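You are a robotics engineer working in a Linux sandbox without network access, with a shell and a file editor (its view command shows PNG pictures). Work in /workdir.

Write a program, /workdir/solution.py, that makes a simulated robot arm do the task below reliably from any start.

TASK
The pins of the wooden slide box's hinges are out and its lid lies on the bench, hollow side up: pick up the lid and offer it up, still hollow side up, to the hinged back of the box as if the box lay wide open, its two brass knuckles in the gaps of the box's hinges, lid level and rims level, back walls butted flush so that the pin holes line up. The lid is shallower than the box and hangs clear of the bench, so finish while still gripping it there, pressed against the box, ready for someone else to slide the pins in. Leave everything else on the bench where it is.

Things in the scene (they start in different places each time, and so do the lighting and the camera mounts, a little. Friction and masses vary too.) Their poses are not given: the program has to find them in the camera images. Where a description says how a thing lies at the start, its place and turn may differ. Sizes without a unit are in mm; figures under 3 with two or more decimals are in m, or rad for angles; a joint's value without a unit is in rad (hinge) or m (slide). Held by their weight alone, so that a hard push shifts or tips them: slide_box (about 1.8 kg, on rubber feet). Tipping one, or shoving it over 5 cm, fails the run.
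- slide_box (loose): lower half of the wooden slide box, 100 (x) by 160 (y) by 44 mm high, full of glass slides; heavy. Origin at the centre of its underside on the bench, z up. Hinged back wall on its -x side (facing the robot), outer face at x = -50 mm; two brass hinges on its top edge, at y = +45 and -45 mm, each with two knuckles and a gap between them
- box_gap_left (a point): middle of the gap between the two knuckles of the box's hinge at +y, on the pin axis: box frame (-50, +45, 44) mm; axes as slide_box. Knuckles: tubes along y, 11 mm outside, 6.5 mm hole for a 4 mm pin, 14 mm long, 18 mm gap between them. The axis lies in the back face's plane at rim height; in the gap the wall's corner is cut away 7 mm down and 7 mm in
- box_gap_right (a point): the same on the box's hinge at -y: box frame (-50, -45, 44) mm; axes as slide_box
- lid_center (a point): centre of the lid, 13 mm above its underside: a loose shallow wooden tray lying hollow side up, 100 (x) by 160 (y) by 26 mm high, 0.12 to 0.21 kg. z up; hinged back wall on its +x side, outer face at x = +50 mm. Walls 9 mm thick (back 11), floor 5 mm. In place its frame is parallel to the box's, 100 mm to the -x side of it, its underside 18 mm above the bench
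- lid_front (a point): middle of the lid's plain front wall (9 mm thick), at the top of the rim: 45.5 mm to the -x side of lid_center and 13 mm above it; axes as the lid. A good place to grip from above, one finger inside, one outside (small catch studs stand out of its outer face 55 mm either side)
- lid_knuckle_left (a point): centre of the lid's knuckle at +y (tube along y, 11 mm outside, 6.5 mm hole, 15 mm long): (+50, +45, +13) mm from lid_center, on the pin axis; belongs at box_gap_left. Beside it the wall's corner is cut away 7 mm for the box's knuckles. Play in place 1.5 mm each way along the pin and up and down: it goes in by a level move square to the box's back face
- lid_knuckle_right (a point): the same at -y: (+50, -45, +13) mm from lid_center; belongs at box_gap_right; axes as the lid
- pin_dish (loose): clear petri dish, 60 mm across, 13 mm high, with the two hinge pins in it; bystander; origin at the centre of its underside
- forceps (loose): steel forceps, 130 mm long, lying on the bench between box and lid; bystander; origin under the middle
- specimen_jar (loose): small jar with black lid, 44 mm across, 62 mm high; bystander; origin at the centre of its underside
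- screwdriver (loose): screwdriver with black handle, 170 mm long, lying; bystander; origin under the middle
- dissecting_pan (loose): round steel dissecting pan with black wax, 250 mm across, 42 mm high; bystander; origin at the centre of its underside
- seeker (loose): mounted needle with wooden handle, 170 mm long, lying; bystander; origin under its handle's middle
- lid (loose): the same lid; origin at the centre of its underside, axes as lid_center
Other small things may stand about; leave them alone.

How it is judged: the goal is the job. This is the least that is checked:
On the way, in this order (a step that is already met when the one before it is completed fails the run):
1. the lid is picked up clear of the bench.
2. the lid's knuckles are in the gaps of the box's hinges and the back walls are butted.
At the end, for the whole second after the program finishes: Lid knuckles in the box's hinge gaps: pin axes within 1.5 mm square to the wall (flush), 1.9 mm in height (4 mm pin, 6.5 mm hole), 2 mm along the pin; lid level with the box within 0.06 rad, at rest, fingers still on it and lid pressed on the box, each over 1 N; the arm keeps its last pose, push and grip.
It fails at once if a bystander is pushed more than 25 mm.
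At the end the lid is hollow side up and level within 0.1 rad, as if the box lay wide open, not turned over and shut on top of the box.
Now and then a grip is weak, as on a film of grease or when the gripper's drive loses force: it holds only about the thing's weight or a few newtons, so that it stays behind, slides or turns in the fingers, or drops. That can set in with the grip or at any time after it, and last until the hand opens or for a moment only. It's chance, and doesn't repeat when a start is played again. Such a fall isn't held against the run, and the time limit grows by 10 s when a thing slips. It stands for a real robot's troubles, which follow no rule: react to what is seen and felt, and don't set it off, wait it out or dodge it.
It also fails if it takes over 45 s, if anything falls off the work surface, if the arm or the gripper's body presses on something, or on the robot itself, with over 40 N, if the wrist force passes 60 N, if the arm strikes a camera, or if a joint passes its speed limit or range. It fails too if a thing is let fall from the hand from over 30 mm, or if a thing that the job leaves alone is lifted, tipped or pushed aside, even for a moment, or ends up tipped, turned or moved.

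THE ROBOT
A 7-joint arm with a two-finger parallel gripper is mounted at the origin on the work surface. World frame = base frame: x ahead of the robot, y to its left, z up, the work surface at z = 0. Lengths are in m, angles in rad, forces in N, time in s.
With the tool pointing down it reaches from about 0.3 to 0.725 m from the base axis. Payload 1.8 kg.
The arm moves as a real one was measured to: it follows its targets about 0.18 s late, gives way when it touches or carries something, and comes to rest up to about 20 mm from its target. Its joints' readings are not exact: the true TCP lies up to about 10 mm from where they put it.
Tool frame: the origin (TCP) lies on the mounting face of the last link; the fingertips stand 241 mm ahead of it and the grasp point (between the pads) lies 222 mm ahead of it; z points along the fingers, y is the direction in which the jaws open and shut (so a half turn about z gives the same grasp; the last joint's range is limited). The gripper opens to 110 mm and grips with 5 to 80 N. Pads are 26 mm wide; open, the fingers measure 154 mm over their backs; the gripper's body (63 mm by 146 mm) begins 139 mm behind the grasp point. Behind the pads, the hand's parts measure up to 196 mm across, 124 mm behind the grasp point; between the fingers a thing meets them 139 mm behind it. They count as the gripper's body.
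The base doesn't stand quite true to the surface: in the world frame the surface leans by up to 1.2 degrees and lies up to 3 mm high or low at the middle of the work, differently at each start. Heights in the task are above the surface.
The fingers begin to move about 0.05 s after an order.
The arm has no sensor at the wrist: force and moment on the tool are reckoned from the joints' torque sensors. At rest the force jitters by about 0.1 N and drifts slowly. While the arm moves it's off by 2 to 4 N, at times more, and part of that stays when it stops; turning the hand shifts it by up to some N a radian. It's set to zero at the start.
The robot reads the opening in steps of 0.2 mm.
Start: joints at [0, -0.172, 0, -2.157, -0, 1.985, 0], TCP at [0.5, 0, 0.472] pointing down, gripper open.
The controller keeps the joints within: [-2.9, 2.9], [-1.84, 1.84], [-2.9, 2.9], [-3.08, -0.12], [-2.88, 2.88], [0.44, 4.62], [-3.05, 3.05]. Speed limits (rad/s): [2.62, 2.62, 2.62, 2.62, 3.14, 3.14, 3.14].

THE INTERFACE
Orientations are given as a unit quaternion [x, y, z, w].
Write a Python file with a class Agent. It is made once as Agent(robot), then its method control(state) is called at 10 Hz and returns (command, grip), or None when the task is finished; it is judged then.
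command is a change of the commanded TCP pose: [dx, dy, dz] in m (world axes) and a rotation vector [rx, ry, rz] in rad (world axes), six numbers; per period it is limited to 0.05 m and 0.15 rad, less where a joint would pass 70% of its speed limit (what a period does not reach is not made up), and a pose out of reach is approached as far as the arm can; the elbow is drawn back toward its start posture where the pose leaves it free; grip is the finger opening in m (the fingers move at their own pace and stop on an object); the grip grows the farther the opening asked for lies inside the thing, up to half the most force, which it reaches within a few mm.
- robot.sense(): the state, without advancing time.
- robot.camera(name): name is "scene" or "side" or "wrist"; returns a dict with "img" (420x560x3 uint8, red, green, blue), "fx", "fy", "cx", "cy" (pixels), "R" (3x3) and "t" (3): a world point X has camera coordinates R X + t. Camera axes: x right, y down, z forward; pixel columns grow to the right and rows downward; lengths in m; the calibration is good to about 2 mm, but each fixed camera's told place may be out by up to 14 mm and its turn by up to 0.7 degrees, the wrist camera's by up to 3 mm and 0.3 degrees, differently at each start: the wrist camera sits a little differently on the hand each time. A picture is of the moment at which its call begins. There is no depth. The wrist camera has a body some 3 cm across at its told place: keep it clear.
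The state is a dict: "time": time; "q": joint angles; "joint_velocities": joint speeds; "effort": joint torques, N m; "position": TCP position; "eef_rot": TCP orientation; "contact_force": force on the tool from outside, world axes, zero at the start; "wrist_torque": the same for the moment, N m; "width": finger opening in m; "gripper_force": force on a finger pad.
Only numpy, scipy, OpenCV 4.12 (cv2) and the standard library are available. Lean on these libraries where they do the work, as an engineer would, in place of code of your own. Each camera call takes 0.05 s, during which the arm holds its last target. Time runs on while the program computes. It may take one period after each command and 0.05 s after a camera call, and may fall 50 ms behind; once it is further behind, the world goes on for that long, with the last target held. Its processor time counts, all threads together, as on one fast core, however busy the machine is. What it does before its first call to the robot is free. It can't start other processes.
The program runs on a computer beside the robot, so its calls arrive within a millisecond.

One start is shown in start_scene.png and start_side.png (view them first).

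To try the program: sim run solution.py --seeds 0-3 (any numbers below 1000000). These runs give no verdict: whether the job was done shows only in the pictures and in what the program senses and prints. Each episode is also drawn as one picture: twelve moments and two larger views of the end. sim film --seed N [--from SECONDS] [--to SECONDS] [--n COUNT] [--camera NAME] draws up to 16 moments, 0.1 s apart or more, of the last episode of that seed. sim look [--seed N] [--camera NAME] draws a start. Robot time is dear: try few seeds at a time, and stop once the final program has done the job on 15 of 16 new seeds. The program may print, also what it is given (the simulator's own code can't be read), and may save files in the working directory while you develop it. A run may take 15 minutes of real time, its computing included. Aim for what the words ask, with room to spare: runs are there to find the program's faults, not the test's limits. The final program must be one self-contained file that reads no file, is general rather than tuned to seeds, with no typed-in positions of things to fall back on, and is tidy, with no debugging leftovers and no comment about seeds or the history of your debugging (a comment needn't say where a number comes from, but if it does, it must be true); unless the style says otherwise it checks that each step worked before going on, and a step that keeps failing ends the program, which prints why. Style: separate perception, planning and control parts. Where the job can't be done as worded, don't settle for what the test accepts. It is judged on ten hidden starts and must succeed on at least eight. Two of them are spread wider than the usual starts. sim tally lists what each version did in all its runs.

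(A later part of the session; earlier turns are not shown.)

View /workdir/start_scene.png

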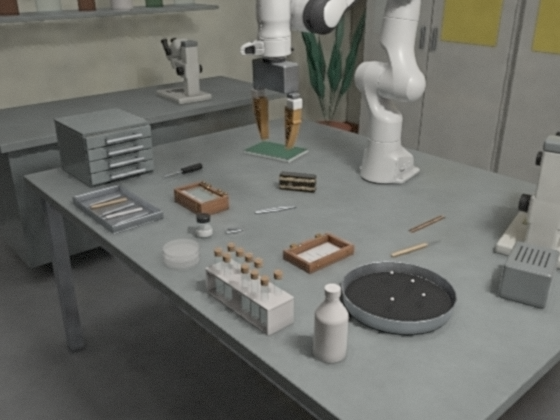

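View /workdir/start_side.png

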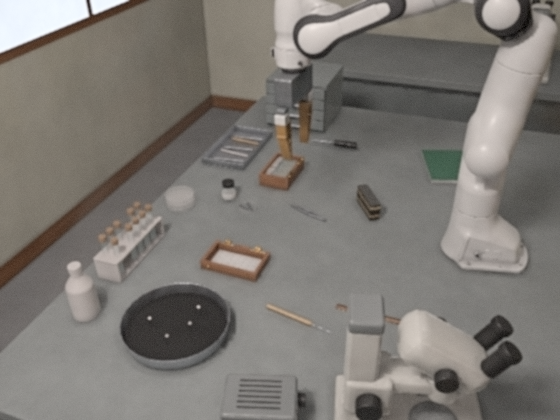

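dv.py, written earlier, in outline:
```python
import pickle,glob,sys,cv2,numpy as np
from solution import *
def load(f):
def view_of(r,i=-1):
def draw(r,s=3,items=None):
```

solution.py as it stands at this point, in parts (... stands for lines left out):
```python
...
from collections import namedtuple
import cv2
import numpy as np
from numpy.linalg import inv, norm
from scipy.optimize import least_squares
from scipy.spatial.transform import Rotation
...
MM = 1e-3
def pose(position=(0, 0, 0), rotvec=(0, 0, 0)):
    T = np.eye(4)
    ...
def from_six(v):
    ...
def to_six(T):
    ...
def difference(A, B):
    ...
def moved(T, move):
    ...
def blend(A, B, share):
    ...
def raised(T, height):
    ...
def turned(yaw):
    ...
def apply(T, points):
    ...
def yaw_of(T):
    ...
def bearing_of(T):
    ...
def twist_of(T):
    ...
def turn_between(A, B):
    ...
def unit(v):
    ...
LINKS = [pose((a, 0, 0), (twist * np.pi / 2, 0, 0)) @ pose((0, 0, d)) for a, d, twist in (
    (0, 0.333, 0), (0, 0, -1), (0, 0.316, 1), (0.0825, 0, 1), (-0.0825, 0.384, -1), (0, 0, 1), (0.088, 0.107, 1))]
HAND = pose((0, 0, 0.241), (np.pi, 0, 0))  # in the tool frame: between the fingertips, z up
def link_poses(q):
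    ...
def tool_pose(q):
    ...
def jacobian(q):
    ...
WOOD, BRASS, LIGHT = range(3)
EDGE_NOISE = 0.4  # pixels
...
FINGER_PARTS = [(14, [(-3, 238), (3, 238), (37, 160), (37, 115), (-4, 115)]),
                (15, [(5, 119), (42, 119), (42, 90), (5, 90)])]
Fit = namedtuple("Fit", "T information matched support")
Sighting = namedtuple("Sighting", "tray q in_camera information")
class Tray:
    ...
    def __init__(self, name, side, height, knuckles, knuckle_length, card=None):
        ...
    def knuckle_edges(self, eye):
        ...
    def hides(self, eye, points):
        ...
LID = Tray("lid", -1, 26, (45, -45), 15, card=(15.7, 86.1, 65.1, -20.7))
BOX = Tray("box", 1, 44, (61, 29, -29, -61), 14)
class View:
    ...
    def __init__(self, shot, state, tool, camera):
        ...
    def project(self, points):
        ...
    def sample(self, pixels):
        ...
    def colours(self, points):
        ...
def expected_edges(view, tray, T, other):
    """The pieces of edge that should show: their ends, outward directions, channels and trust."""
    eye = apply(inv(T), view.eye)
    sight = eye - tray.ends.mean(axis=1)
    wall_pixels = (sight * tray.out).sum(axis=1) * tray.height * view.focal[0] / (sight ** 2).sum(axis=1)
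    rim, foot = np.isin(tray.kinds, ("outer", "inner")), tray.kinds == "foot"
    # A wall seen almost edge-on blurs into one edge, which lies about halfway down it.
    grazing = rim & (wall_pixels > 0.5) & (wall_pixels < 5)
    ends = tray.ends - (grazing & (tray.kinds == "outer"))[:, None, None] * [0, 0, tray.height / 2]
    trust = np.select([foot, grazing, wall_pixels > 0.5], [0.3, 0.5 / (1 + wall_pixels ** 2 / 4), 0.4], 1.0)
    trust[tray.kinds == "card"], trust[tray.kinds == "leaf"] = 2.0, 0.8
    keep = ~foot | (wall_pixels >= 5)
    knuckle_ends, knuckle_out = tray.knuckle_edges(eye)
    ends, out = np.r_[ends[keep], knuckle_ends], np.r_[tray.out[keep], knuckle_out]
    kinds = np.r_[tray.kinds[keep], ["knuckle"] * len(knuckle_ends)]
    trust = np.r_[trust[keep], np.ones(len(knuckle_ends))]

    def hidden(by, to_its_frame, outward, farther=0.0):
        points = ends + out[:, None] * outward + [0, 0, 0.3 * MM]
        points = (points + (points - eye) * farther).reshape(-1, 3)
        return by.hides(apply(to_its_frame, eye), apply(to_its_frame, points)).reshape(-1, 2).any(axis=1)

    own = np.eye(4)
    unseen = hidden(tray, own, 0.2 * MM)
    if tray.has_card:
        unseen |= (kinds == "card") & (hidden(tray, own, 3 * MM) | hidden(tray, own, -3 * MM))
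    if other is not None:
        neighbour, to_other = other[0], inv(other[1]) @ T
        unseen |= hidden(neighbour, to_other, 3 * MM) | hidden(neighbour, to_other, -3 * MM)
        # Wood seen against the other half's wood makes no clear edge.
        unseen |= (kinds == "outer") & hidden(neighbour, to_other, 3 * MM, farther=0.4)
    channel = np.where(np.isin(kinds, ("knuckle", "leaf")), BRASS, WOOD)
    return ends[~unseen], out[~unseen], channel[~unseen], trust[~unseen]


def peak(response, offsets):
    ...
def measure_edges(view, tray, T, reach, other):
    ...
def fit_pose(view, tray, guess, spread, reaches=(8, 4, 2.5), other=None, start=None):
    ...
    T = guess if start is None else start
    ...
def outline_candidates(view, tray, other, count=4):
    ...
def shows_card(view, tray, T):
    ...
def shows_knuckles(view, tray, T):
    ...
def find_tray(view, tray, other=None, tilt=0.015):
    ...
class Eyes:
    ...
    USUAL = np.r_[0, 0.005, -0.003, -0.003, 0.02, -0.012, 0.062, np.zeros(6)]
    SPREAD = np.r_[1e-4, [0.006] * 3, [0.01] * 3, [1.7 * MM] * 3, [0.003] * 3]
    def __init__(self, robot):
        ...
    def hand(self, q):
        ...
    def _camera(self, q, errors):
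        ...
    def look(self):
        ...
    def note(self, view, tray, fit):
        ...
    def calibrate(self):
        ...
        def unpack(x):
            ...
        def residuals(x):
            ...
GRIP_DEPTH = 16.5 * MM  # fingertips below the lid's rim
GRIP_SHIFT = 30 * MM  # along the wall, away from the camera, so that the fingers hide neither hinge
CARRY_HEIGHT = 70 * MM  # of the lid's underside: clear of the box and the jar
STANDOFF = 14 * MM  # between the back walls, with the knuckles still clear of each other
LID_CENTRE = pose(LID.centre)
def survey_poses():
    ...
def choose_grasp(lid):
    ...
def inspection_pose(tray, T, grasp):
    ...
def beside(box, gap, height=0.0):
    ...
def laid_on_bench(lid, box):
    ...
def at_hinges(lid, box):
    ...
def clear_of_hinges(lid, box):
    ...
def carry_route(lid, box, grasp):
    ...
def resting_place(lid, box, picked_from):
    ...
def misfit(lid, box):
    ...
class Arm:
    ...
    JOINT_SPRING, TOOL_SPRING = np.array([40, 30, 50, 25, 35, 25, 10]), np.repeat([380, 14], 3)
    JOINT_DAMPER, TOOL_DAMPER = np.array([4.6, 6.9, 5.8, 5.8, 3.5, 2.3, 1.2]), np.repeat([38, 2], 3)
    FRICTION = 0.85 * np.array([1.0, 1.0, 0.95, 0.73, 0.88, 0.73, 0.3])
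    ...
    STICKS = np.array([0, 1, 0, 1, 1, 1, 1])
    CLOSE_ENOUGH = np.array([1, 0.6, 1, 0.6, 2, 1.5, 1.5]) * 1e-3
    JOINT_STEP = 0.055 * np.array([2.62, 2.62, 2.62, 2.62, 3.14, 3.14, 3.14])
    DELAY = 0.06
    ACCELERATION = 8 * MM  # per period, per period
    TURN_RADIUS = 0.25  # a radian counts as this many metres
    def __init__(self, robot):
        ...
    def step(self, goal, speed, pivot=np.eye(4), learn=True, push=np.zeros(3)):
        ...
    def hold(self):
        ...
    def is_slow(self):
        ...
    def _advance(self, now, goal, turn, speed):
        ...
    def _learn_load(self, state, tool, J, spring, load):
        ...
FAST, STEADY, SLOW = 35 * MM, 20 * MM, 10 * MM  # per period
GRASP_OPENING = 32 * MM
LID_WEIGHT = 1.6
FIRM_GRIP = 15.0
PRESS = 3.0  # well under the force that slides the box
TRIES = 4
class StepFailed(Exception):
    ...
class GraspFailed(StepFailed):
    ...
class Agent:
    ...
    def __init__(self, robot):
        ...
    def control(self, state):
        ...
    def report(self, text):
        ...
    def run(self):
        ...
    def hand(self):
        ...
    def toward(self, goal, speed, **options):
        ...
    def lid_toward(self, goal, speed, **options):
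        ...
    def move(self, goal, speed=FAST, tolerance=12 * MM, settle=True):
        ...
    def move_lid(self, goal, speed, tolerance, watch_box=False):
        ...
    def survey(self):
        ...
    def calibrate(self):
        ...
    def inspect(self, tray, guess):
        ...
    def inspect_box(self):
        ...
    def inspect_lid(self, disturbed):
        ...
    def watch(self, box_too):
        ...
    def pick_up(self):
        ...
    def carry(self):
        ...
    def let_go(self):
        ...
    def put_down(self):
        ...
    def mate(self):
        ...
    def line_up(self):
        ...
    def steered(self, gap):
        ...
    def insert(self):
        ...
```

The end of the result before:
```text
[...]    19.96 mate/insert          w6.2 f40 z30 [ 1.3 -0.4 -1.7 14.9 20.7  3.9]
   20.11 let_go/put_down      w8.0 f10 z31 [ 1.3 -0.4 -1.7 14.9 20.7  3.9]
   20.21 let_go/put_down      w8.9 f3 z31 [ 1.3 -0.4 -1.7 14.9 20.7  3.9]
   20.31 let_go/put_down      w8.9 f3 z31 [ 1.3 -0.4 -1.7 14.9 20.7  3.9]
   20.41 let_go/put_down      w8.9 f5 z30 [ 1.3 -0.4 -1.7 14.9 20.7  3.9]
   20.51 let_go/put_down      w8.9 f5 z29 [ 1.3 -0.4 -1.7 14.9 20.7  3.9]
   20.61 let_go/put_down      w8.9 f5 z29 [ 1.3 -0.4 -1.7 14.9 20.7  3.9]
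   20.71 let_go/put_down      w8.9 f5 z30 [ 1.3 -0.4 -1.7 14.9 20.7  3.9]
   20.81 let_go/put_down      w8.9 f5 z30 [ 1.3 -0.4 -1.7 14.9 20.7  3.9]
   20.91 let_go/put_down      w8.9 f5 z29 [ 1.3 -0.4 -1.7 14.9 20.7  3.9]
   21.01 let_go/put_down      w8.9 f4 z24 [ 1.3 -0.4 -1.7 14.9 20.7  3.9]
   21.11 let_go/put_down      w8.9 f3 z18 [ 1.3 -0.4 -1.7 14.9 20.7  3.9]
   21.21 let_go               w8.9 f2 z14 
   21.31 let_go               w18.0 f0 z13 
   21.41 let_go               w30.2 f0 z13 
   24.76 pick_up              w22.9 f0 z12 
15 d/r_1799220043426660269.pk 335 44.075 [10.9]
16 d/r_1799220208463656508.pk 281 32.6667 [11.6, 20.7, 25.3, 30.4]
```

```bash
cd /workdir && cat > ev3.py <<'E'
from dv import *
F=sorted(glob.glob('d/r_*'))
for i,t in ((13,18.6),(14,8.1),(14,25.1),(16,20.7),(16,24.9),(3,7.0),(4,7.5)):
    L=load(F[i]); print(i,t)
    for r in L:
        st=r['st']
        if abs(st['time']-t)<.5: print('   %5.2f %-20s w%.1f f%.1f z%.0f'%(st['time'],r['ph'][-20:],st['width']*1e3,st['gripper_force'],(tool_pose(st['q'])@HAND)[2,3]*1e3), r['c'][1])
E
python3 ev3.py; tail -n 12 inj1.py inj4.py | grep -n "if .*s.on=1\|else"
```

```text
13 18.6
   18.12 pick_up              w32.1 f0.0 z16 0.0
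   18.27 pick_up              w22.9 f0.0 z16 0.0
   18.37 pick_up              w6.7 f40.0 z16 0.0
   18.47 pick_up              w6.7 f40.0 z16 0.0
   18.57 let_go               w7.5 f12.2 z16 0.032
   18.72 let_go               w16.9 f0.0 z16 0.032
   18.82 let_go               w30.2 f0.0 z16 0.032
   18.92 let_go/move          w31.7 f0.0 z16 0.032
   19.02 let_go/move          w31.9 f0.0 z16 0.032
14 8.1
    7.61 pick_up              w32.1 f0.0 z11 0.0
    7.76 pick_up              w22.9 f0.0 z11 0.0
    7.86 pick_up              w6.8 f40.0 z11 0.0
    7.96 pick_up              w6.8 f40.0 z11 0.0
    8.06 let_go               w8.2 f8.4 z11 0.032
    8.21 let_go               w17.5 f0.0 z11 0.032
    8.31 let_go               w30.2 f0.0 z11 0.032
    8.41 let_go/move          w31.7 f0.0 z11 0.032
    8.51 let_go/move          w31.9 f0.0 z11 0.032
14 25.1
   24.61 pick_up              w32.1 f0.0 z16 0.0
   24.76 pick_up              w22.9 f0.0 z12 0.0
   24.86 pick_up              w6.2 f40.0 z12 0.0
   24.96 pick_up              w6.2 f40.0 z12 0.0
   25.06 let_go               w8.3 f8.2 z12 0.032
   25.21 let_go               w17.7 f0.0 z12 0.032
   25.31 let_go               w30.2 f0.0 z12 0.032
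   25.41 let_go/move          w31.7 f0.0 z13 0.032
   25.51 let_go/move          w31.9 f0.0 z13 0.032
16 20.7
   20.27 pick_up              w32.1 f0.0 z15 0.0
   20.43 pick_up              w22.9 f0.0 z15 0.0
   20.52 pick_up              w6.7 f40.0 z15 0.0
   20.62 pick_up              w6.7 f40.0 z15 0.0
   20.73 let_go               w7.7 f10.2 z15 0.032
   20.88 let_go               w17.0 f0.0 z15 0.032
   20.98 let_go               w30.2 f0.0 z15 0.032
   21.07 let_go/move          w31.7 f0.0 z15 0.032
   21.18 let_go/move          w31.9 f0.0 z15 0.032
16 24.9
   24.52 pick_up              w22.9 f0.0 z15 0.0
   24.62 pick_up              w5.5 f40.0 z15 0.0
   24.73 pick_up              w5.5 f40.0 z15 0.0
   24.82 carry/move_lid       w6.5 f24.3 z15 0.0
   25.02 carry/move_lid       w6.5 f23.6 z15 0.0
   25.18 carry/move_lid       w6.5 f23.6 z18 0.0
   25.32 let_go/put_down      w6.3 f23.6 z29 0.0
3 7.0
    6.59 pick_up              w32.1 f0.0 z15 0.032
    6.74 pick_up              w32.1 f0.0 z9 0.032
    6.89 pick_up              w32.1 f0.0 z8 0.032
    7.04 pick_up              w32.1 f0.0 z9 0.032
    7.19 pick_up              w32.1 f0.0 z10 0.032
    7.34 pick_up              w32.1 f0.0 z10 0.0
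    7.49 pick_up              w22.9 f0.0 z10 0.0
4 7.5
    7.11 pick_up              w32.1 f0.0 z17 0.032
    7.26 pick_up              w32.1 f0.0 z13 0.0
    7.41 pick_up              w22.9 f0.0 z13 0.0
    7.51 pick_up              w6.8 f40.0 z14 0.0
    7.61 pick_up              w6.8 f40.0 z14 0.0
    7.71 carry/move_lid       w6.8 f40.0 z13 0.0
    7.91 carry/move_lid       w6.8 f40.0 z13 0.0
9:            if abs(r[1])<.2 and r[2]>.04: s.on=1; print('inject',st['time'],r*1e3)
12:            else: c=(c[0],0.0088)
23:            if abs(r[0])<.02 and abs(r[1])<.01 and r[2]<.025: s.on=1; print('inject',st['time'],r*1e3)
26:            else: c=(c[0],0.0088)
```

```bash
cd /workdir && python3 dv.py -1 7 11.7 | cut -c1-130; cat > v1.py <<'E'
from dv import *
L=load(sorted(glob.glob('d/r_*'))[-1]); S=[r for r in L if r['shots']]
pick=lambda t:min(S,key=lambda r:abs(r['st']['time']-t))
I=[draw(pick(t),2) for t in (8.6,10.0,10.5,10.9)]
cv2.imwrite('z.png',np.vstack([np.hstack(I[:2]),np.hstack(I[2:])]))
E
python3 v1.py
```

View /workdir/z.png

```text
 7.03 pick_up                e[-0.4 -1.3 -1.4  0.4  0.9 -1.6] F[1.  2.2 1.2]
 7.12 pick_up                e[-0.2 -1.5 -1.5 -0.8  0.3 -1. ] F[-0.6  1.1  1. ]
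 7.22 pick_up                e[ 0.  -1.5 -1.3 -1.2 -0.3 -0.9] F[-1.3  0.7  0.3]
 7.33 carry/move_lid        l59/0.86 l56/0.89 rel[   76.4   352.9   -18.8    12.1    -4.  -1420.1] held[ 0.4  0.5  0.9 -0.7  8.  -
 7.53 carry/move_lid        l56/0.89 rel[   76.5   352.8   -19.     12.1    -2.7 -1420. ] held[ 0.5  0.5  0.6 -1.5  8.8 -0.1] box[
 7.67 carry/move_lid        l56/0.89 rel[   77.7   353.5   -15.8    15.5    -3.7 -1419.6] held[0.4 0.5 0.5 0.1 9.8 0.8] box[ 0. -0
 7.83 carry/move_lid        l58/0.92 rel[   78.7   354.     -4.3    13.3    -3.  -1421.1] held[ 0.4  0.6  0.4 -0.  10.3  1.3] box[
 7.97 carry/move_lid        l57/0.90 rel[   79.1   354.8    15.4     9.5    -3.3 -1422.6] held[0.3 0.5 0.7 0.2 9.8 1.1] box[ 0. -0
 8.12 carry/move_lid        l57/0.90 l57/0.90 rel[   79.1   355.9    42.6     8.6    -4.  -1423.1] held[0.2 0.5 0.7 0.5 9.6 1. ] b
 8.32 carry/move_lid        l57/0.90 rel[   78.6   355.9    54.      9.3    -4.2 -1423. ] held[0.2 0.5 0.7 0.3 9.7 0.9] box[ 0. -0
 8.47 carry/move_lid        l63/0.91 rel[   74.5   352.     54.4     7.6    -2.6 -1412.9] held[0.2 0.5 0.7 0.1 9.5 1. ] box[ 0. -0
 8.62 carry/move_lid        l63/0.91 rel[   62.    340.5    50.      1.8    -3.5 -1395. ] held[0.2 0.5 0.7 0.7 7.5 0.7] box[ 0. -0
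 8.78 carry/move_lid        l63/0.91 rel[   43.4   323.4    48.4    -2.7    -3.9 -1371.1] held[0.1 0.5 0.7 1.2 6.4 0.6] box[ 0. -0
 8.93 carry/move_lid        l63/0.91 rel[   20.8   302.4    49.7    -4.4    -1.1 -1344.1] held[0.2 0.5 0.8 0.9 7.5 0.8] box[ 0. -0
 9.07 carry/move_lid        l57/0.90 rel[   -3.7   278.9    51.5    -5.2     1.3 -1315.3] held[0.1 0.5 0.8 1.1 7.9 0.9] box[ 0. -0
 9.22 carry/move_lid        l56/0.89 rel[  -29.6   253.7    52.1    -5.9     4.6 -1284.1] held[0.2 0.5 0.6 1.3 9.6 1.3] box[ 0. -0
 9.38 carry/move_lid        l56/0.89 l55/0.87 rel[  -62.1   222.8    52.5    -7.8     7.3 -1248.6] held[ 0.4  0.6  0.4  0.2 11.7  
 9.57 carry/move_lid        l55/0.87 rel[  -79.9   207.2    53.6    -7.5     2.7 -1230.3] held[0.2 0.5 0.6 0.8 8.3 0.5] box[ 0. -0
 9.72 carry/move_lid        l55/0.87 rel[  -80.2   194.5    53.7     2.1     4.6 -1149. ] held[ 0.3  0.5  0.5  2.6 10.4  1. ] box[
 9.88 carry/move_lid        l54/0.86 rel[  -71.3   171.3    53.      5.4    10.2 -1039.6] held[ 0.4  0.5  0.4  1.2 13.6  1.3] box[
10.03 carry/move_lid        l54/0.86 rel[ -62.6  146.5   52.6   10.2   13.3 -921.5] held[ 0.3  0.6  0.5  1.4 14.8  1.7] box[ 0. -0
10.18 carry/move_lid        l51/0.80 rel[ -55.1  124.8   51.8   19.7   19.  -798.1] held[ 0.8  0.7 -0.5  1.7 22.2  2. ] box[ 0. -0
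10.32 carry/move_lid        l43/0.67 rel[ -48.1  105.4   50.4   29.9   26.8 -672.6] held[ 1.8  0.9 -2.6  2.5 34.6  2.7] box[ 0. -0
10.47 carry/move_lid        l46/0.73 rel[ -43.4   86.4   49.5   31.1   33.3 -549. ] held[ 2.5  0.9 -4.   2.3 41.6  2.1] box[ 0. -0
10.62 carry/move_lid        l39/0.63 rel[ -39.1   67.8   50.8   30.3   38.2 -424.6] held[ 2.5  0.9 -3.8  1.1 50.1  2.6] box[ 0. -0
10.78 carry/move_lid        l41/0.66 rel[ -37.2   49.7   51.5   31.6   42.8 -298.7] held[ 2.5  0.9 -3.4  2.5 61.2  4.4] box[ 0. -0
10.93 carry/move_lid        l43/0.69 rel[ -36.5   32.    52.4   28.1   38.5 -174.5] held[ 2.5  0.9 -3.4  1.3 64.2  4.9] box[ 0. -0
11.07 carry/move_lid        l40/0.66 rel[-31.1  14.4  56.2  23.   13.1 -70.5] held[ 2.5  0.9 -3.3 -0.  65.7  4.1] box[ 0. -0.  0. 
11.22 carry/move_lid        l40/0.66 b27/0.96 rel[-30.    1.9  53.6   6.  -20.5 -22.5] held[ 2.8  1.2 -4.8 -8.4 45.3 -1.3] box[ 0.
11.47 carry/move_lid        l42/0.68 b30/0.91 rel[-30.2   1.9  51.8   4.7 -20.  -14.7] held[ 2.8  1.2 -4.8 -8.  44.7 -1.4] box[ 0.
11.62 let_go/put_down       l41/0.67 rel[-29.9   0.3  53.6  18.4 -62.7 -10.6] held[ 3.   1.3 -5.5 -8.7 37.5 -1. ] box[ 0.2 -0.1  0
```

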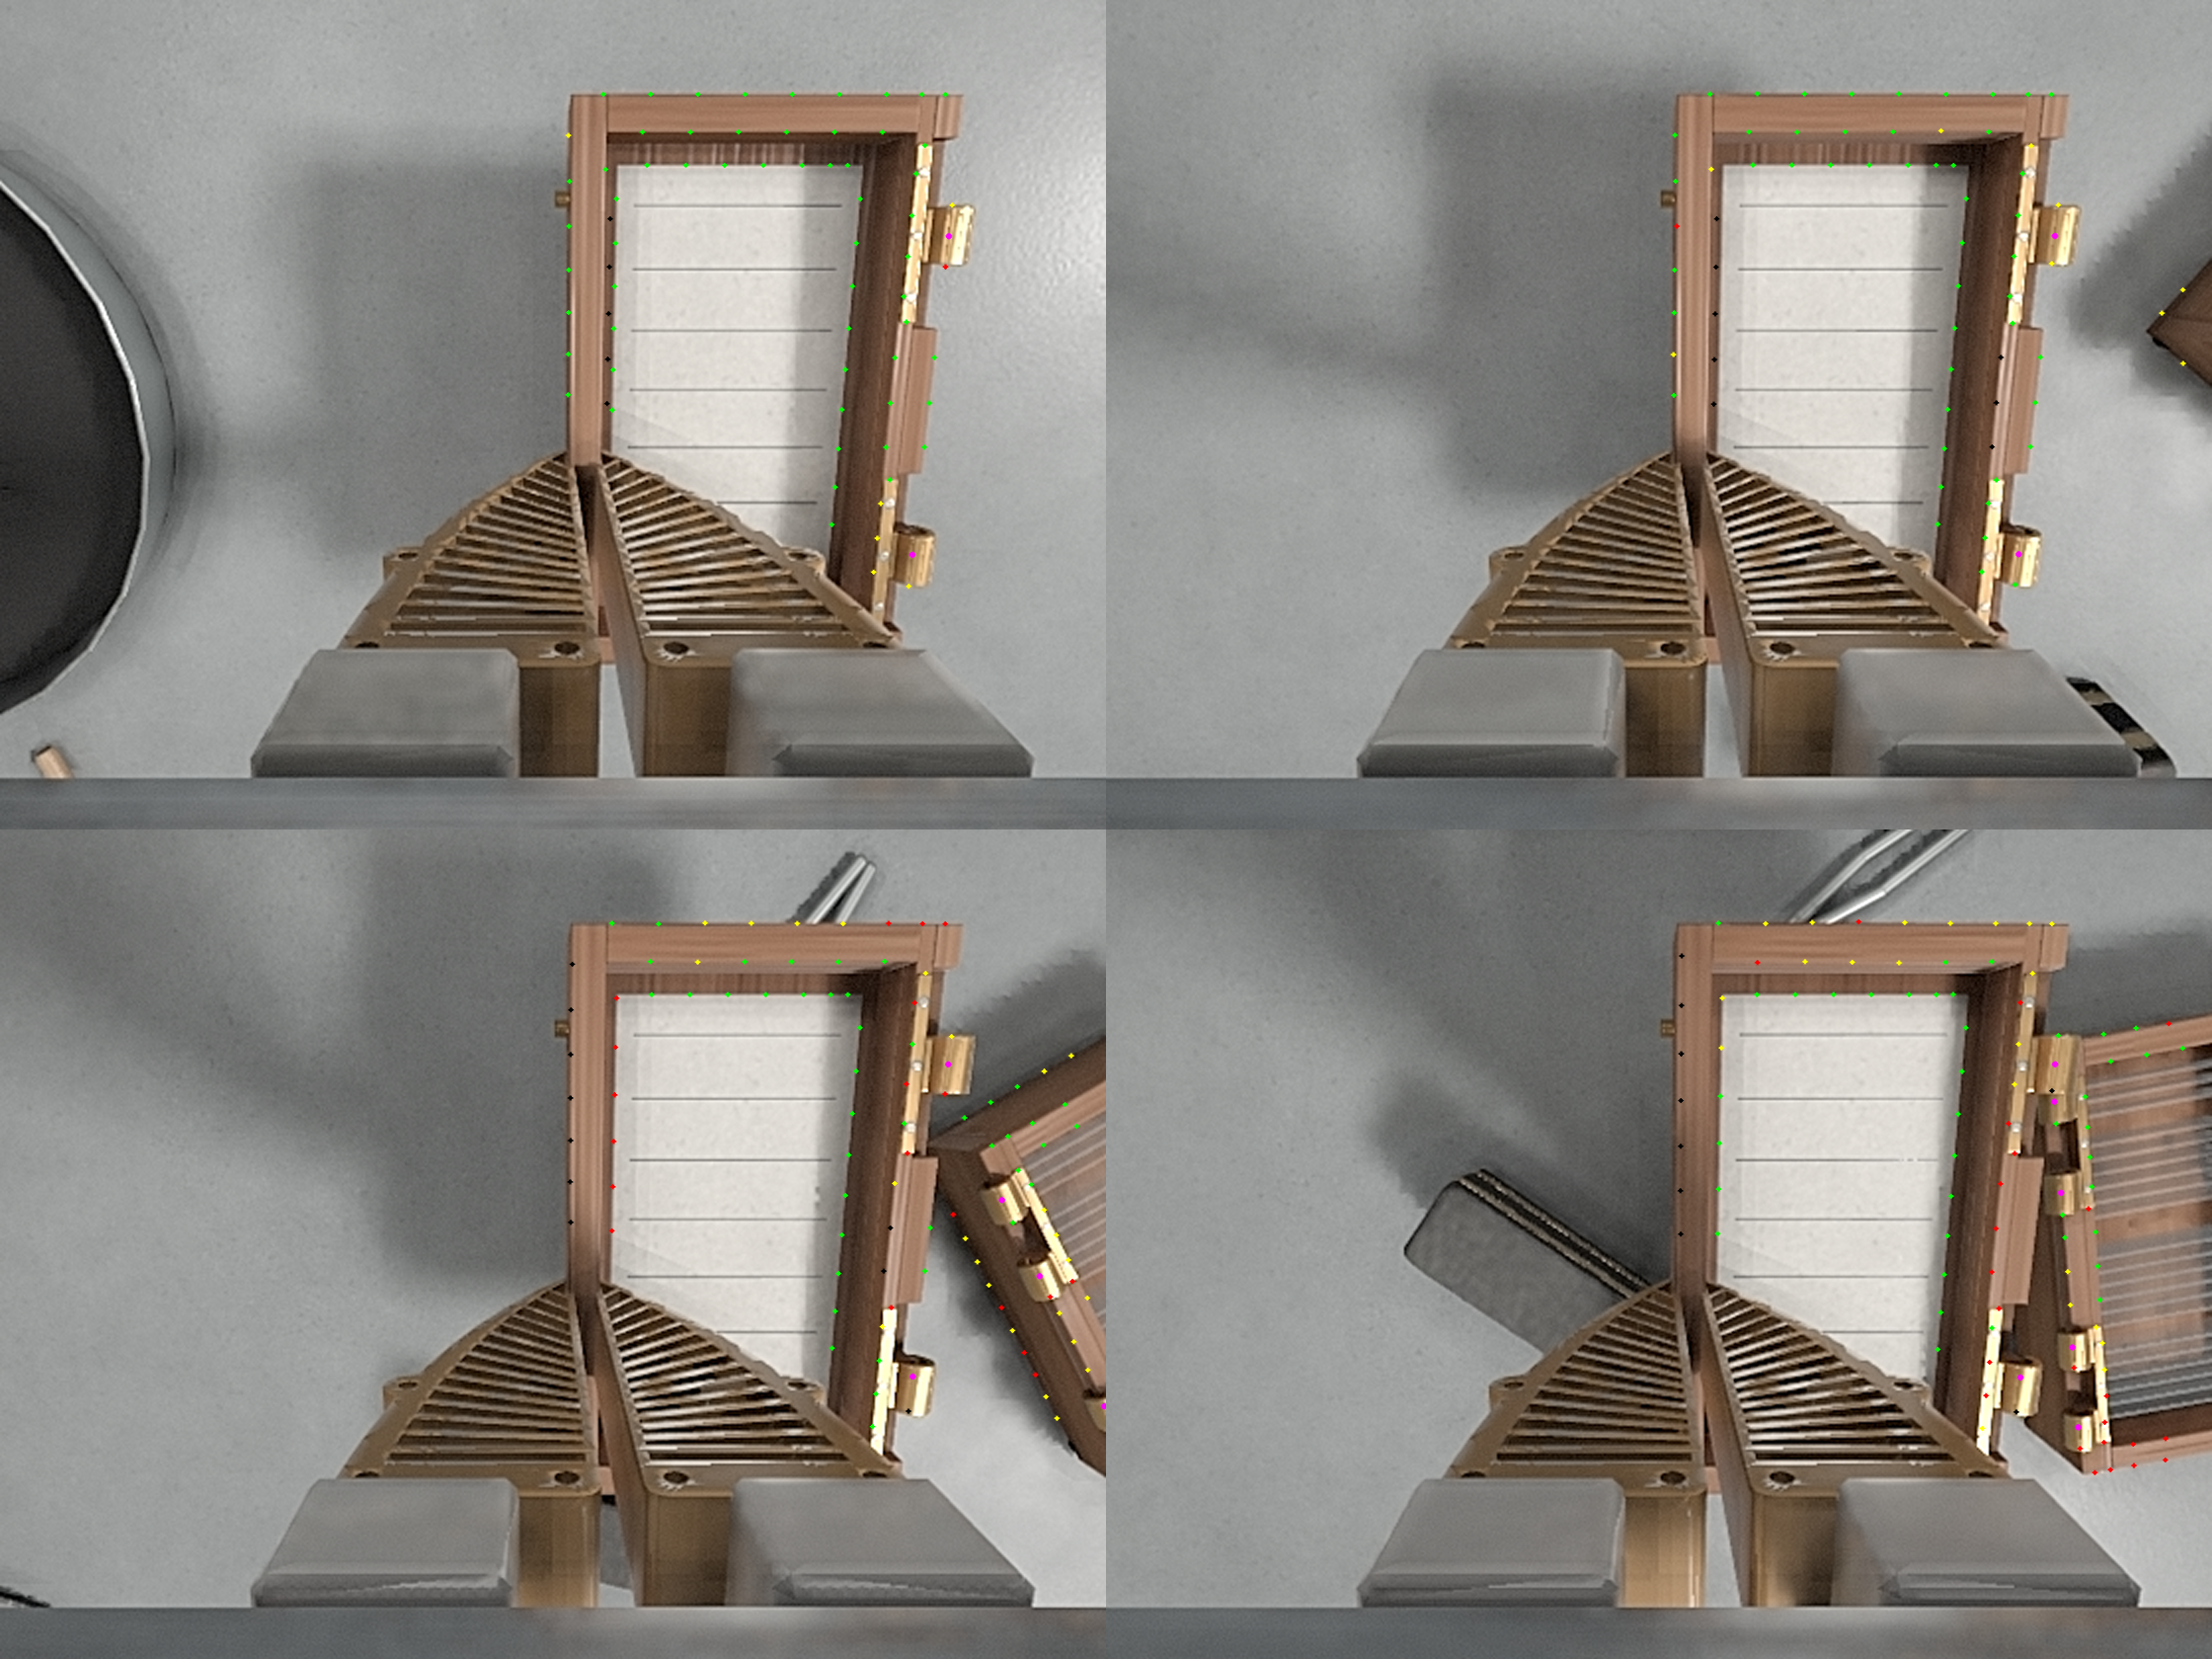

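```bash
cd /workdir && cp solution.py sol_v1.py && python3 - <<'E'
s=open('solution.py').read()
s=s.replace('''    keep = ~foot | (wall_pixels >= 5)
''','''    keep = ~foot | (wall_pixels >= 5)
    if tray.has_card:
        # An inner rim that shows just beside the card's stronger edge would be mistaken for it.
        to_card = 0.8 * wall_pixels + 5 * MM * view.focal[0] / norm(sight, axis=1)
        keep &= ~((tray.kinds == "inner") & (to_card > -1) & (to_card < 9))
''')
open('solution.py','w').write(s)
E
cat > lt.py <<'E'
import dv,glob,sys,time,numpy as np,importlib
from dv import load
from numpy.linalg import inv
np.set_printoptions(precision=1,suppress=True,linewidth=220)
import sol_v1,solution
F=sorted(glob.glob('d/r_*'))
def vw(m,r):
    st,c=r['shots'][-1]; t=m.tool_pose(st['q']+r['err'][:7]); return m.View(c,st,t,t@r['mount']@m.from_six(r['err'][7:]))
for i,f in enumerate(F):
    L=load(f); segs=[];cur=[]
    for r in L:
        if r['held'] is not None and not r['ph'].startswith('let_go') and r['shots'] and r['st']['gripper_force']>30: cur.append(r)
        elif r['held'] is None and cur: segs.append(cur);cur=[]
    segs.append(cur)
    for S in segs:
        S=[r for r in S if (r['lid'][2,3]>0.06 or 'mate' in r['ph'])]
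        if len(S)<5: continue
        S=S[::max(1,len(S)//25)]
        out='%2d g%+d n%2d '%(i,np.sign(solution.yaw_of(S[0]['grasp'])),len(S))
        for m,chain in ((sol_v1,1),(solution,1),(solution,0)):
            h0=h=S[0]['held']; R=[]
            for r in S:
                v=vw(m,r)
                for _ in range(2 if chain else 1):
                    ft=m.fit_pose(v,m.LID,v.hand@h0,(3e-3,3e-3,.015,.02),(5,2.5),(m.BOX,r['box']),start=v.hand@(h if chain else h0))
                    h=inv(v.hand)@ft.T
                R.append(np.r_[m.to_six(r['grasp']@h)[[0,2,4]]*1e3,ft.support*100])
            R=np.array(R); out+='| z%5.1f sd%.2f ptp%.1f x%4.1f sd%.2f s%.0f/%.0f '%(R[:,1].mean(),R[:,1].std(),np.ptp(R[:,1]),R[:,0].mean(),R[:,0].std(),R[:,3].mean(),R[:,3].min())
        print(out)
E
python3 lt.py
```

```text
 0 g-1 n27 | z -0.8 sd0.08 ptp0.3 x-1.1 sd0.03 s93/91 | z -0.8 sd0.08 ptp0.3 x-1.1 sd0.03 s93/91 | z -0.8 sd0.08 ptp0.3 x-1.1 sd0.03 s93/89 
 1 g-1 n27 | z -1.4 sd0.12 ptp0.5 x-0.1 sd0.05 s83/78 | z -1.4 sd0.12 ptp0.5 x-0.1 sd0.05 s83/78 | z -1.4 sd0.12 ptp0.5 x-0.1 sd0.04 s83/78 
 2 g-1 n30 | z -0.6 sd0.07 ptp0.3 x 1.7 sd0.15 s82/74 | z -0.6 sd0.07 ptp0.3 x 1.7 sd0.15 s82/74 | z -0.6 sd0.07 ptp0.3 x 1.7 sd0.15 s81/74 
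 3 g-1 n49 | z -1.7 sd0.09 ptp0.4 x-0.3 sd0.04 s87/78 | z -1.7 sd0.09 ptp0.4 x-0.3 sd0.04 s87/78 | z -1.7 sd0.09 ptp0.4 x-0.3 sd0.04 s87/79 
 4 g-1 n31 | z -0.4 sd0.08 ptp0.4 x-0.0 sd0.06 s95/88 | z -0.4 sd0.08 ptp0.4 x-0.0 sd0.06 s95/88 | z -0.4 sd0.08 ptp0.4 x-0.0 sd0.06 s95/90 
 5 g-1 n28 | z -2.0 sd0.09 ptp0.4 x-0.0 sd0.04 s85/81 | z -2.0 sd0.09 ptp0.4 x-0.0 sd0.04 s85/81 | z -2.0 sd0.09 ptp0.4 x-0.0 sd0.04 s86/81 
 6 g-1 n34 | z -0.1 sd0.09 ptp0.4 x 0.7 sd0.05 s83/78 | z -0.1 sd0.09 ptp0.4 x 0.7 sd0.05 s83/78 | z -0.1 sd0.09 ptp0.4 x 0.7 sd0.05 s83/78 
 7 g-1 n49 | z -3.0 sd0.18 ptp0.8 x-0.8 sd0.07 s83/73 | z -3.0 sd0.18 ptp0.8 x-0.8 sd0.07 s83/73 | z -3.0 sd0.18 ptp0.8 x-0.8 sd0.07 s83/73 
 8 g-1 n36 | z  0.6 sd0.14 ptp0.6 x-0.7 sd0.11 s86/80 | z  0.6 sd0.14 ptp0.6 x-0.7 sd0.11 s86/80 | z  0.6 sd0.14 ptp0.6 x-0.7 sd0.11 s86/79 
 9 g-1 n33 | z -0.4 sd0.08 ptp0.3 x 0.4 sd0.04 s95/89 | z -0.4 sd0.08 ptp0.3 x 0.4 sd0.04 s95/89 | z -0.4 sd0.08 ptp0.3 x 0.4 sd0.04 s95/91 
10 g-1 n40 | z -1.4 sd0.26 ptp1.3 x-0.1 sd0.07 s89/84 | z -1.4 sd0.26 ptp1.3 x-0.1 sd0.07 s89/84 | z -1.4 sd0.26 ptp1.3 x-0.1 sd0.06 s89/84 
11 g-1 n46 | z  0.6 sd0.34 ptp1.7 x-0.8 sd0.08 s86/82 | z  0.6 sd0.34 ptp1.7 x-0.8 sd0.08 s86/82 | z  0.6 sd0.34 ptp1.7 x-0.8 sd0.08 s86/82 
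12 g-1 n42 | z -0.6 sd0.30 ptp1.4 x 1.3 sd0.07 s92/88 | z -0.6 sd0.30 ptp1.4 x 1.3 sd0.07 s92/88 | z -0.6 sd0.31 ptp1.4 x 1.4 sd0.07 s92/88 
13 g-1 n 5 | z  0.3 sd0.09 ptp0.2 x-0.8 sd0.02 s83/80 | z  0.3 sd0.09 ptp0.2 x-0.8 sd0.02 s83/80 | z  0.3 sd0.09 ptp0.2 x-0.8 sd0.02 s83/81 
13 g-1 n16 | z -6.2 sd0.06 ptp0.2 x-1.0 sd0.06 s83/78 | z -6.2 sd0.05 ptp0.2 x-1.1 sd0.04 s87/84 | z -6.2 sd0.05 ptp0.2 x-1.1 sd0.04 s87/84 
14 g-1 n16 | z -1.6 sd0.11 ptp0.3 x 1.3 sd0.04 s94/91 | z -1.6 sd0.11 ptp0.3 x 1.3 sd0.04 s94/91 | z -1.6 sd0.10 ptp0.3 x 1.3 sd0.04 s94/89 
14 g-1 n15 | z -0.4 sd0.04 ptp0.2 x 1.2 sd0.02 s93/89 | z -0.4 sd0.04 ptp0.2 x 1.2 sd0.02 s93/89 | z -0.4 sd0.04 ptp0.1 x 1.2 sd0.02 s93/89 
15 g-1 n48 | z  0.1 sd0.16 ptp0.6 x-1.2 sd0.05 s62/54 | z  0.1 sd0.16 ptp0.6 x-1.2 sd0.05 s62/54 | z  0.1 sd0.15 ptp0.6 x-1.2 sd0.05 s62/57 
16 g+1 n 7 | z -0.9 sd2.28 ptp5.8 x 1.0 sd1.16 s83/66 | z  0.7 sd0.11 ptp0.3 x 0.2 sd0.10 s96/92 | z  0.7 sd0.09 ptp0.3 x 0.2 sd0.10 s96/92
```

```bash
cd /workdir && python3 dv.py -2 14.9 15.3 | cut -c1-150; python3 dv.py -2 19.3 25 | cut -c1-200; cat > v1.py <<'E'
from dv import *
L=load(sorted(glob.glob('d/r_*'))[-2]); S=[r for r in L if r['shots']]
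pick=lambda t:min(S,key=lambda r:abs(r['st']['time']-t))
I=[draw(pick(t),2) for t in (19.5,21,23.2,25.5)]
cv2.imwrite('z.png',np.vstack([np.hstack(I[:2]),np.hstack(I[2:])]))
E
python3 v1.py
```

View /workdir/z.png

```text
15.07 pick_up/move           e[ 4.  -4.8  3.9  3.5 -6.4 91.3] F[2.1 1.5 1.2]
15.18 pick_up/move           e[  4.5  -7.4   4.9   4.4  -6.7 161.7] F[3.  2.1 1.3]
15.28 pick_up/move           e[  4.4  -9.4   5.2   5.3  -6.5 202.3] F[2.8 0.2 2.4]
19.32 pick_up               l59/0.69 e[-1.  -3.  18.9 -9.2  6.5  9.4] F[-1.1  3.7  1.6]
19.48 pick_up               l56/0.66 e[ 0.3 -3.1 25.7 -7.4  3.   2.1] F[-1.9  3.2  2.7]
19.62 pick_up               l61/0.73 e[ 1.  -4.1 26.9 -9.7  0.7 -0.3] F[-1.6  2.2  1.1]
19.77 pick_up               l60/0.71 e[  1.5  -5.2  25.7 -12.8  -0.7  -2.4] F[-1.2  1.6  1.6]
19.93 pick_up               l56/0.67 e[  1.9  -6.1  22.7 -11.5  -1.1  -5.4] F[-0.7  1.7  2. ]
20.07 pick_up               l58/0.70 e[  1.6  -6.2  12.3 -11.   -3.9  -5.9] F[-2.2  2.3 -0.2]
20.23 pick_up               l60/0.72 e[  0.8  -5.7  -5.4 -12.4  -1.8  -5. ] F[-1.1  4.   0.7]
20.38 pick_up               l55/0.66 e[ -0.4  -6.   -0.9 -13.1   6.7  -4. ] F[-2.1  2.5 -0.7]
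20.52 pick_up               l56/0.67 e[  0.8  -4.6   3.  -10.8   8.9  -4.2] F[-1.2  2.3  2.6]
20.68 pick_up               l53/0.64 e[ 1.7 -3.4  5.  -7.6  6.5 -3.9] F[-3.4  2.8  1.7]
20.82 pick_up               l57/0.69 e[  0.5  -4.    1.7 -11.6  -4.5  -3.5] F[-2.9  2.3  2.4]
20.98 pick_up               l56/0.67 e[ -0.1  -4.   -0.8 -10.8  -6.   -3.1] F[-3.2  2.7  1.7]
21.12 pick_up               l54/0.65 e[-0.8 -3.3 -1.  -8.7  4.9 -2.7] F[-2.8  5.1  2. ]
21.27 pick_up               l56/0.67 e[-0.1 -2.  -0.3 -6.8  4.1 -2.6] F[-0.4  2.9  2.6]
21.43 pick_up                e[-0.1 -1.2 -0.2 -5.4  3.  -1.7] F[-1.   2.3  2.4]
21.52 pick_up                e[-0.1 -0.5 -0.2 -4.   2.2 -1.5] F[-1.8  1.6  1.6]
21.62 pick_up                e[-0.1 -0.5 -0.2 -3.9  2.2 -1.5] F[-2.4  2.   1.7]
21.73 carry/move_lid        l48/0.66 l47/0.64 rel[-27.7  -3.7 -17.5  57.2  17.7   2.5] held[-1.2  0.9  0.6 12.3 16.3  1.7] box[-0. -0.  0.  0. -0. -0.] F[-2.9  1.4  1.9] g40
21.93 carry/move_lid        l46/0.63 rel[-27.7  -3.8 -17.4  58.6  18.9   2.3] held[-1.2  0.8  0.7 13.4 17.4  1.7] box[-0. -0.  0.  0. -0. -0.] F[-2.9  1.8  1.1] g40
22.07 carry/move_lid        l48/0.66 rel[-27.7  -3.6 -15.7  58.   22.6   3.3] held[-1.2  0.8  0.2 14.9 20.   1.6] box[-0. -0.  0.  0. -0. -0.] F[-1.3  1.4 -2.3] g40
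22.23 carry/move_lid        l47/0.64 rel[-27.2  -4.   -6.4  46.8  24.9   4.5] held[-1.2  0.7 -0.  17.3 20.8  1.6] box[-0. -0.  0.  0. -0. -0.] F[-2.2  3.  -2.7] g40
22.38 carry/move_lid        l46/0.66 rel[-26.4  -3.1  12.2  31.1  24.    5.9] held[-1.2  0.7 -0.1 17.7 22.7  2. ] box[-0. -0.  0.  0. -0. -0.] F[-2.1  1.9 -2.8] g40
22.52 carry/move_lid        l44/0.63 l44/0.63 rel[-26.8  -1.1  39.4  19.6  17.7   8.1] held[-1.2  0.8 -0.  22.7 24.5  3.6] box[-0. -0.  0.  0. -0. -0.] F[-2.9  1.2 -1.9] g40
22.73 carry/move_lid        l44/0.63 b37/0.82 rel[-26.6  -8.1  54.7   4.7   9.8   3. ] held[-1.2  0.7 -0.1 20.7 25.7  2.6] box[-1.1  6.9 -1.6  2.7  0.3  0.1] F[-1.8  3.5  1.5] g40
22.98 carry/move_lid        l41/0.59 b37/0.82 rel[-28.8  -8.5  54.8  -0.8   9.8   1.6] held[-1.2  0.7 -0.1 20.1 25.7  3. ] box[-1.3  7.8 -1.5  3.7 -1.5 -0.5] F[-1.1  0.1 -0.9] g40
23.12 carry/move_lid        l41/0.59 b37/0.80 rel[-28.   -7.7  51.9  -1.1   7.5   2.3] held[-1.2  0.6 -0.1 20.1 24.6  2.7] box[-1.3  8.2 -1.6  3.2 -0.8 -1.7] F[ 0.   1.  -1.2] g40
23.27 carry/move_lid        l42/0.60 b40/0.87 rel[-24.   -3.5  44.6   0.7   6.9  -0. ] held[-1.2  0.7 -0.1 20.4 25.4  3.1] box[-1.1  8.4 -1.9  3.9 -1.6 -0.6] F[-3.3  1.1 -2. ] g40
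23.43 mate/line_up          l42/0.60 b39/0.87 rel[-18.9  -0.3  36.   -2.6   7.5  -4. ] held[-1.2  0.8 -0.2 19.6 25.4  3.2] box[-1.1  8.3 -1.9  4.  -1.8  1.4] F[-1.9  2.7 -1.1] g40
23.62 mate/line_up          l40/0.57 b37/0.88 rel[-17.5   0.8  34.7  -4.4   7.5  -4.6] held[-1.1  0.7 -0.2 17.7 25.5  2.4] box[-1.1  8.2 -2.   4.1 -2.1  1.2] F[-3.1  2.9 -0.9] g40
23.77 mate/line_up          l43/0.61 b39/0.89 rel[-17.1   1.4  32.8  -1.2   5.9  -2.7] held[-1.2  0.7 -0.2 17.7 25.1  2.4] box[-1.2  8.3 -2.1  3.4 -2.4 -0.5] F[-3.8  1.  -1.6] g40
23.93 mate/line_up          l44/0.63 b36/0.88 rel[-17.3   1.5  25.4   0.7   6.2  -1.3] held[-1.1  0.7 -0.2 18.6 26.3  2.6] box[-1.1  8.1 -2.7  3.8 -2.4 -1.2] F[-4.1  2.7 -1.2] g40
24.07 mate/line_up          l40/0.57 b36/0.84 rel[-17.6   1.   14.2  -1.7   6.2  -2.4] held[-1.1  0.7 -0.2 17.3 25.6  2.1] box[-1.2  8.  -2.8  4.1 -2.9 -0.1] F[-1.9  1.7 -1.8] g40
24.23 mate/line_up          l44/0.63 b32/0.80 rel[-17.8   0.9   3.3  -3.1   5.4  -1.1] held[-1.2  0.7 -0.1 18.  25.   2.4] box[-1.1  8.  -2.7  5.6 -2.5 -0.5] F[-1.9  3.7 -1.2] g40
24.38 mate/line_up          l44/0.63 b26/0.68 rel[-17.9   0.6  -3.2  -2.8   5.7  -3.1] held[-1.2  0.7 -0.1 19.5 25.5  2.7] box[-0.9  8.  -2.5  5.6 -1.9  2. ] F[-3.4  2.3  0.2] g40
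24.52 mate/line_up          l44/0.63 b31/0.82 rel[-17.4   0.6  -3.9  -4.2   3.4  -2.2] held[-1.2  0.7 -0.1 17.1 23.6  2. ] box[-1.   7.9 -2.4  5.3 -2.  -0.3] F[-2.8  1.7 -0.1] g40
24.68 mate/line_up          l44/0.63 b32/0.82 rel[-16.9   0.5  -3.8  -5.    4.8  -0.8] held[-1.2  0.6 -0.1 15.9 24.9  1.6] box[-1.1  7.9 -2.2  5.3 -2.2 -1. ] F[-4.2  1.2 -0. ] g40
24.82 mate/line_up          l43/0.61 b30/0.77 rel[-16.1   0.8  -2.6  -0.2   2.5   1.3] held[-1.2  0.7 -0.  18.5 23.4  2.5] box[-1.   7.9 -2.2  4.9 -2.4 -2.2] F[-2.9  0.4 -2.6] g40
24.98 mate/line_up          l45/0.64 b33/0.82 rel[-14.9   1.4  -1.    4.4  -1.1  -0.4] held[-1.2  0.8 -0.1 20.5 21.2  2.4] box[-1.1  7.9 -2.3  5.6 -2.7 -1. ] F[-2.3  1.6 -2.3] g40
```

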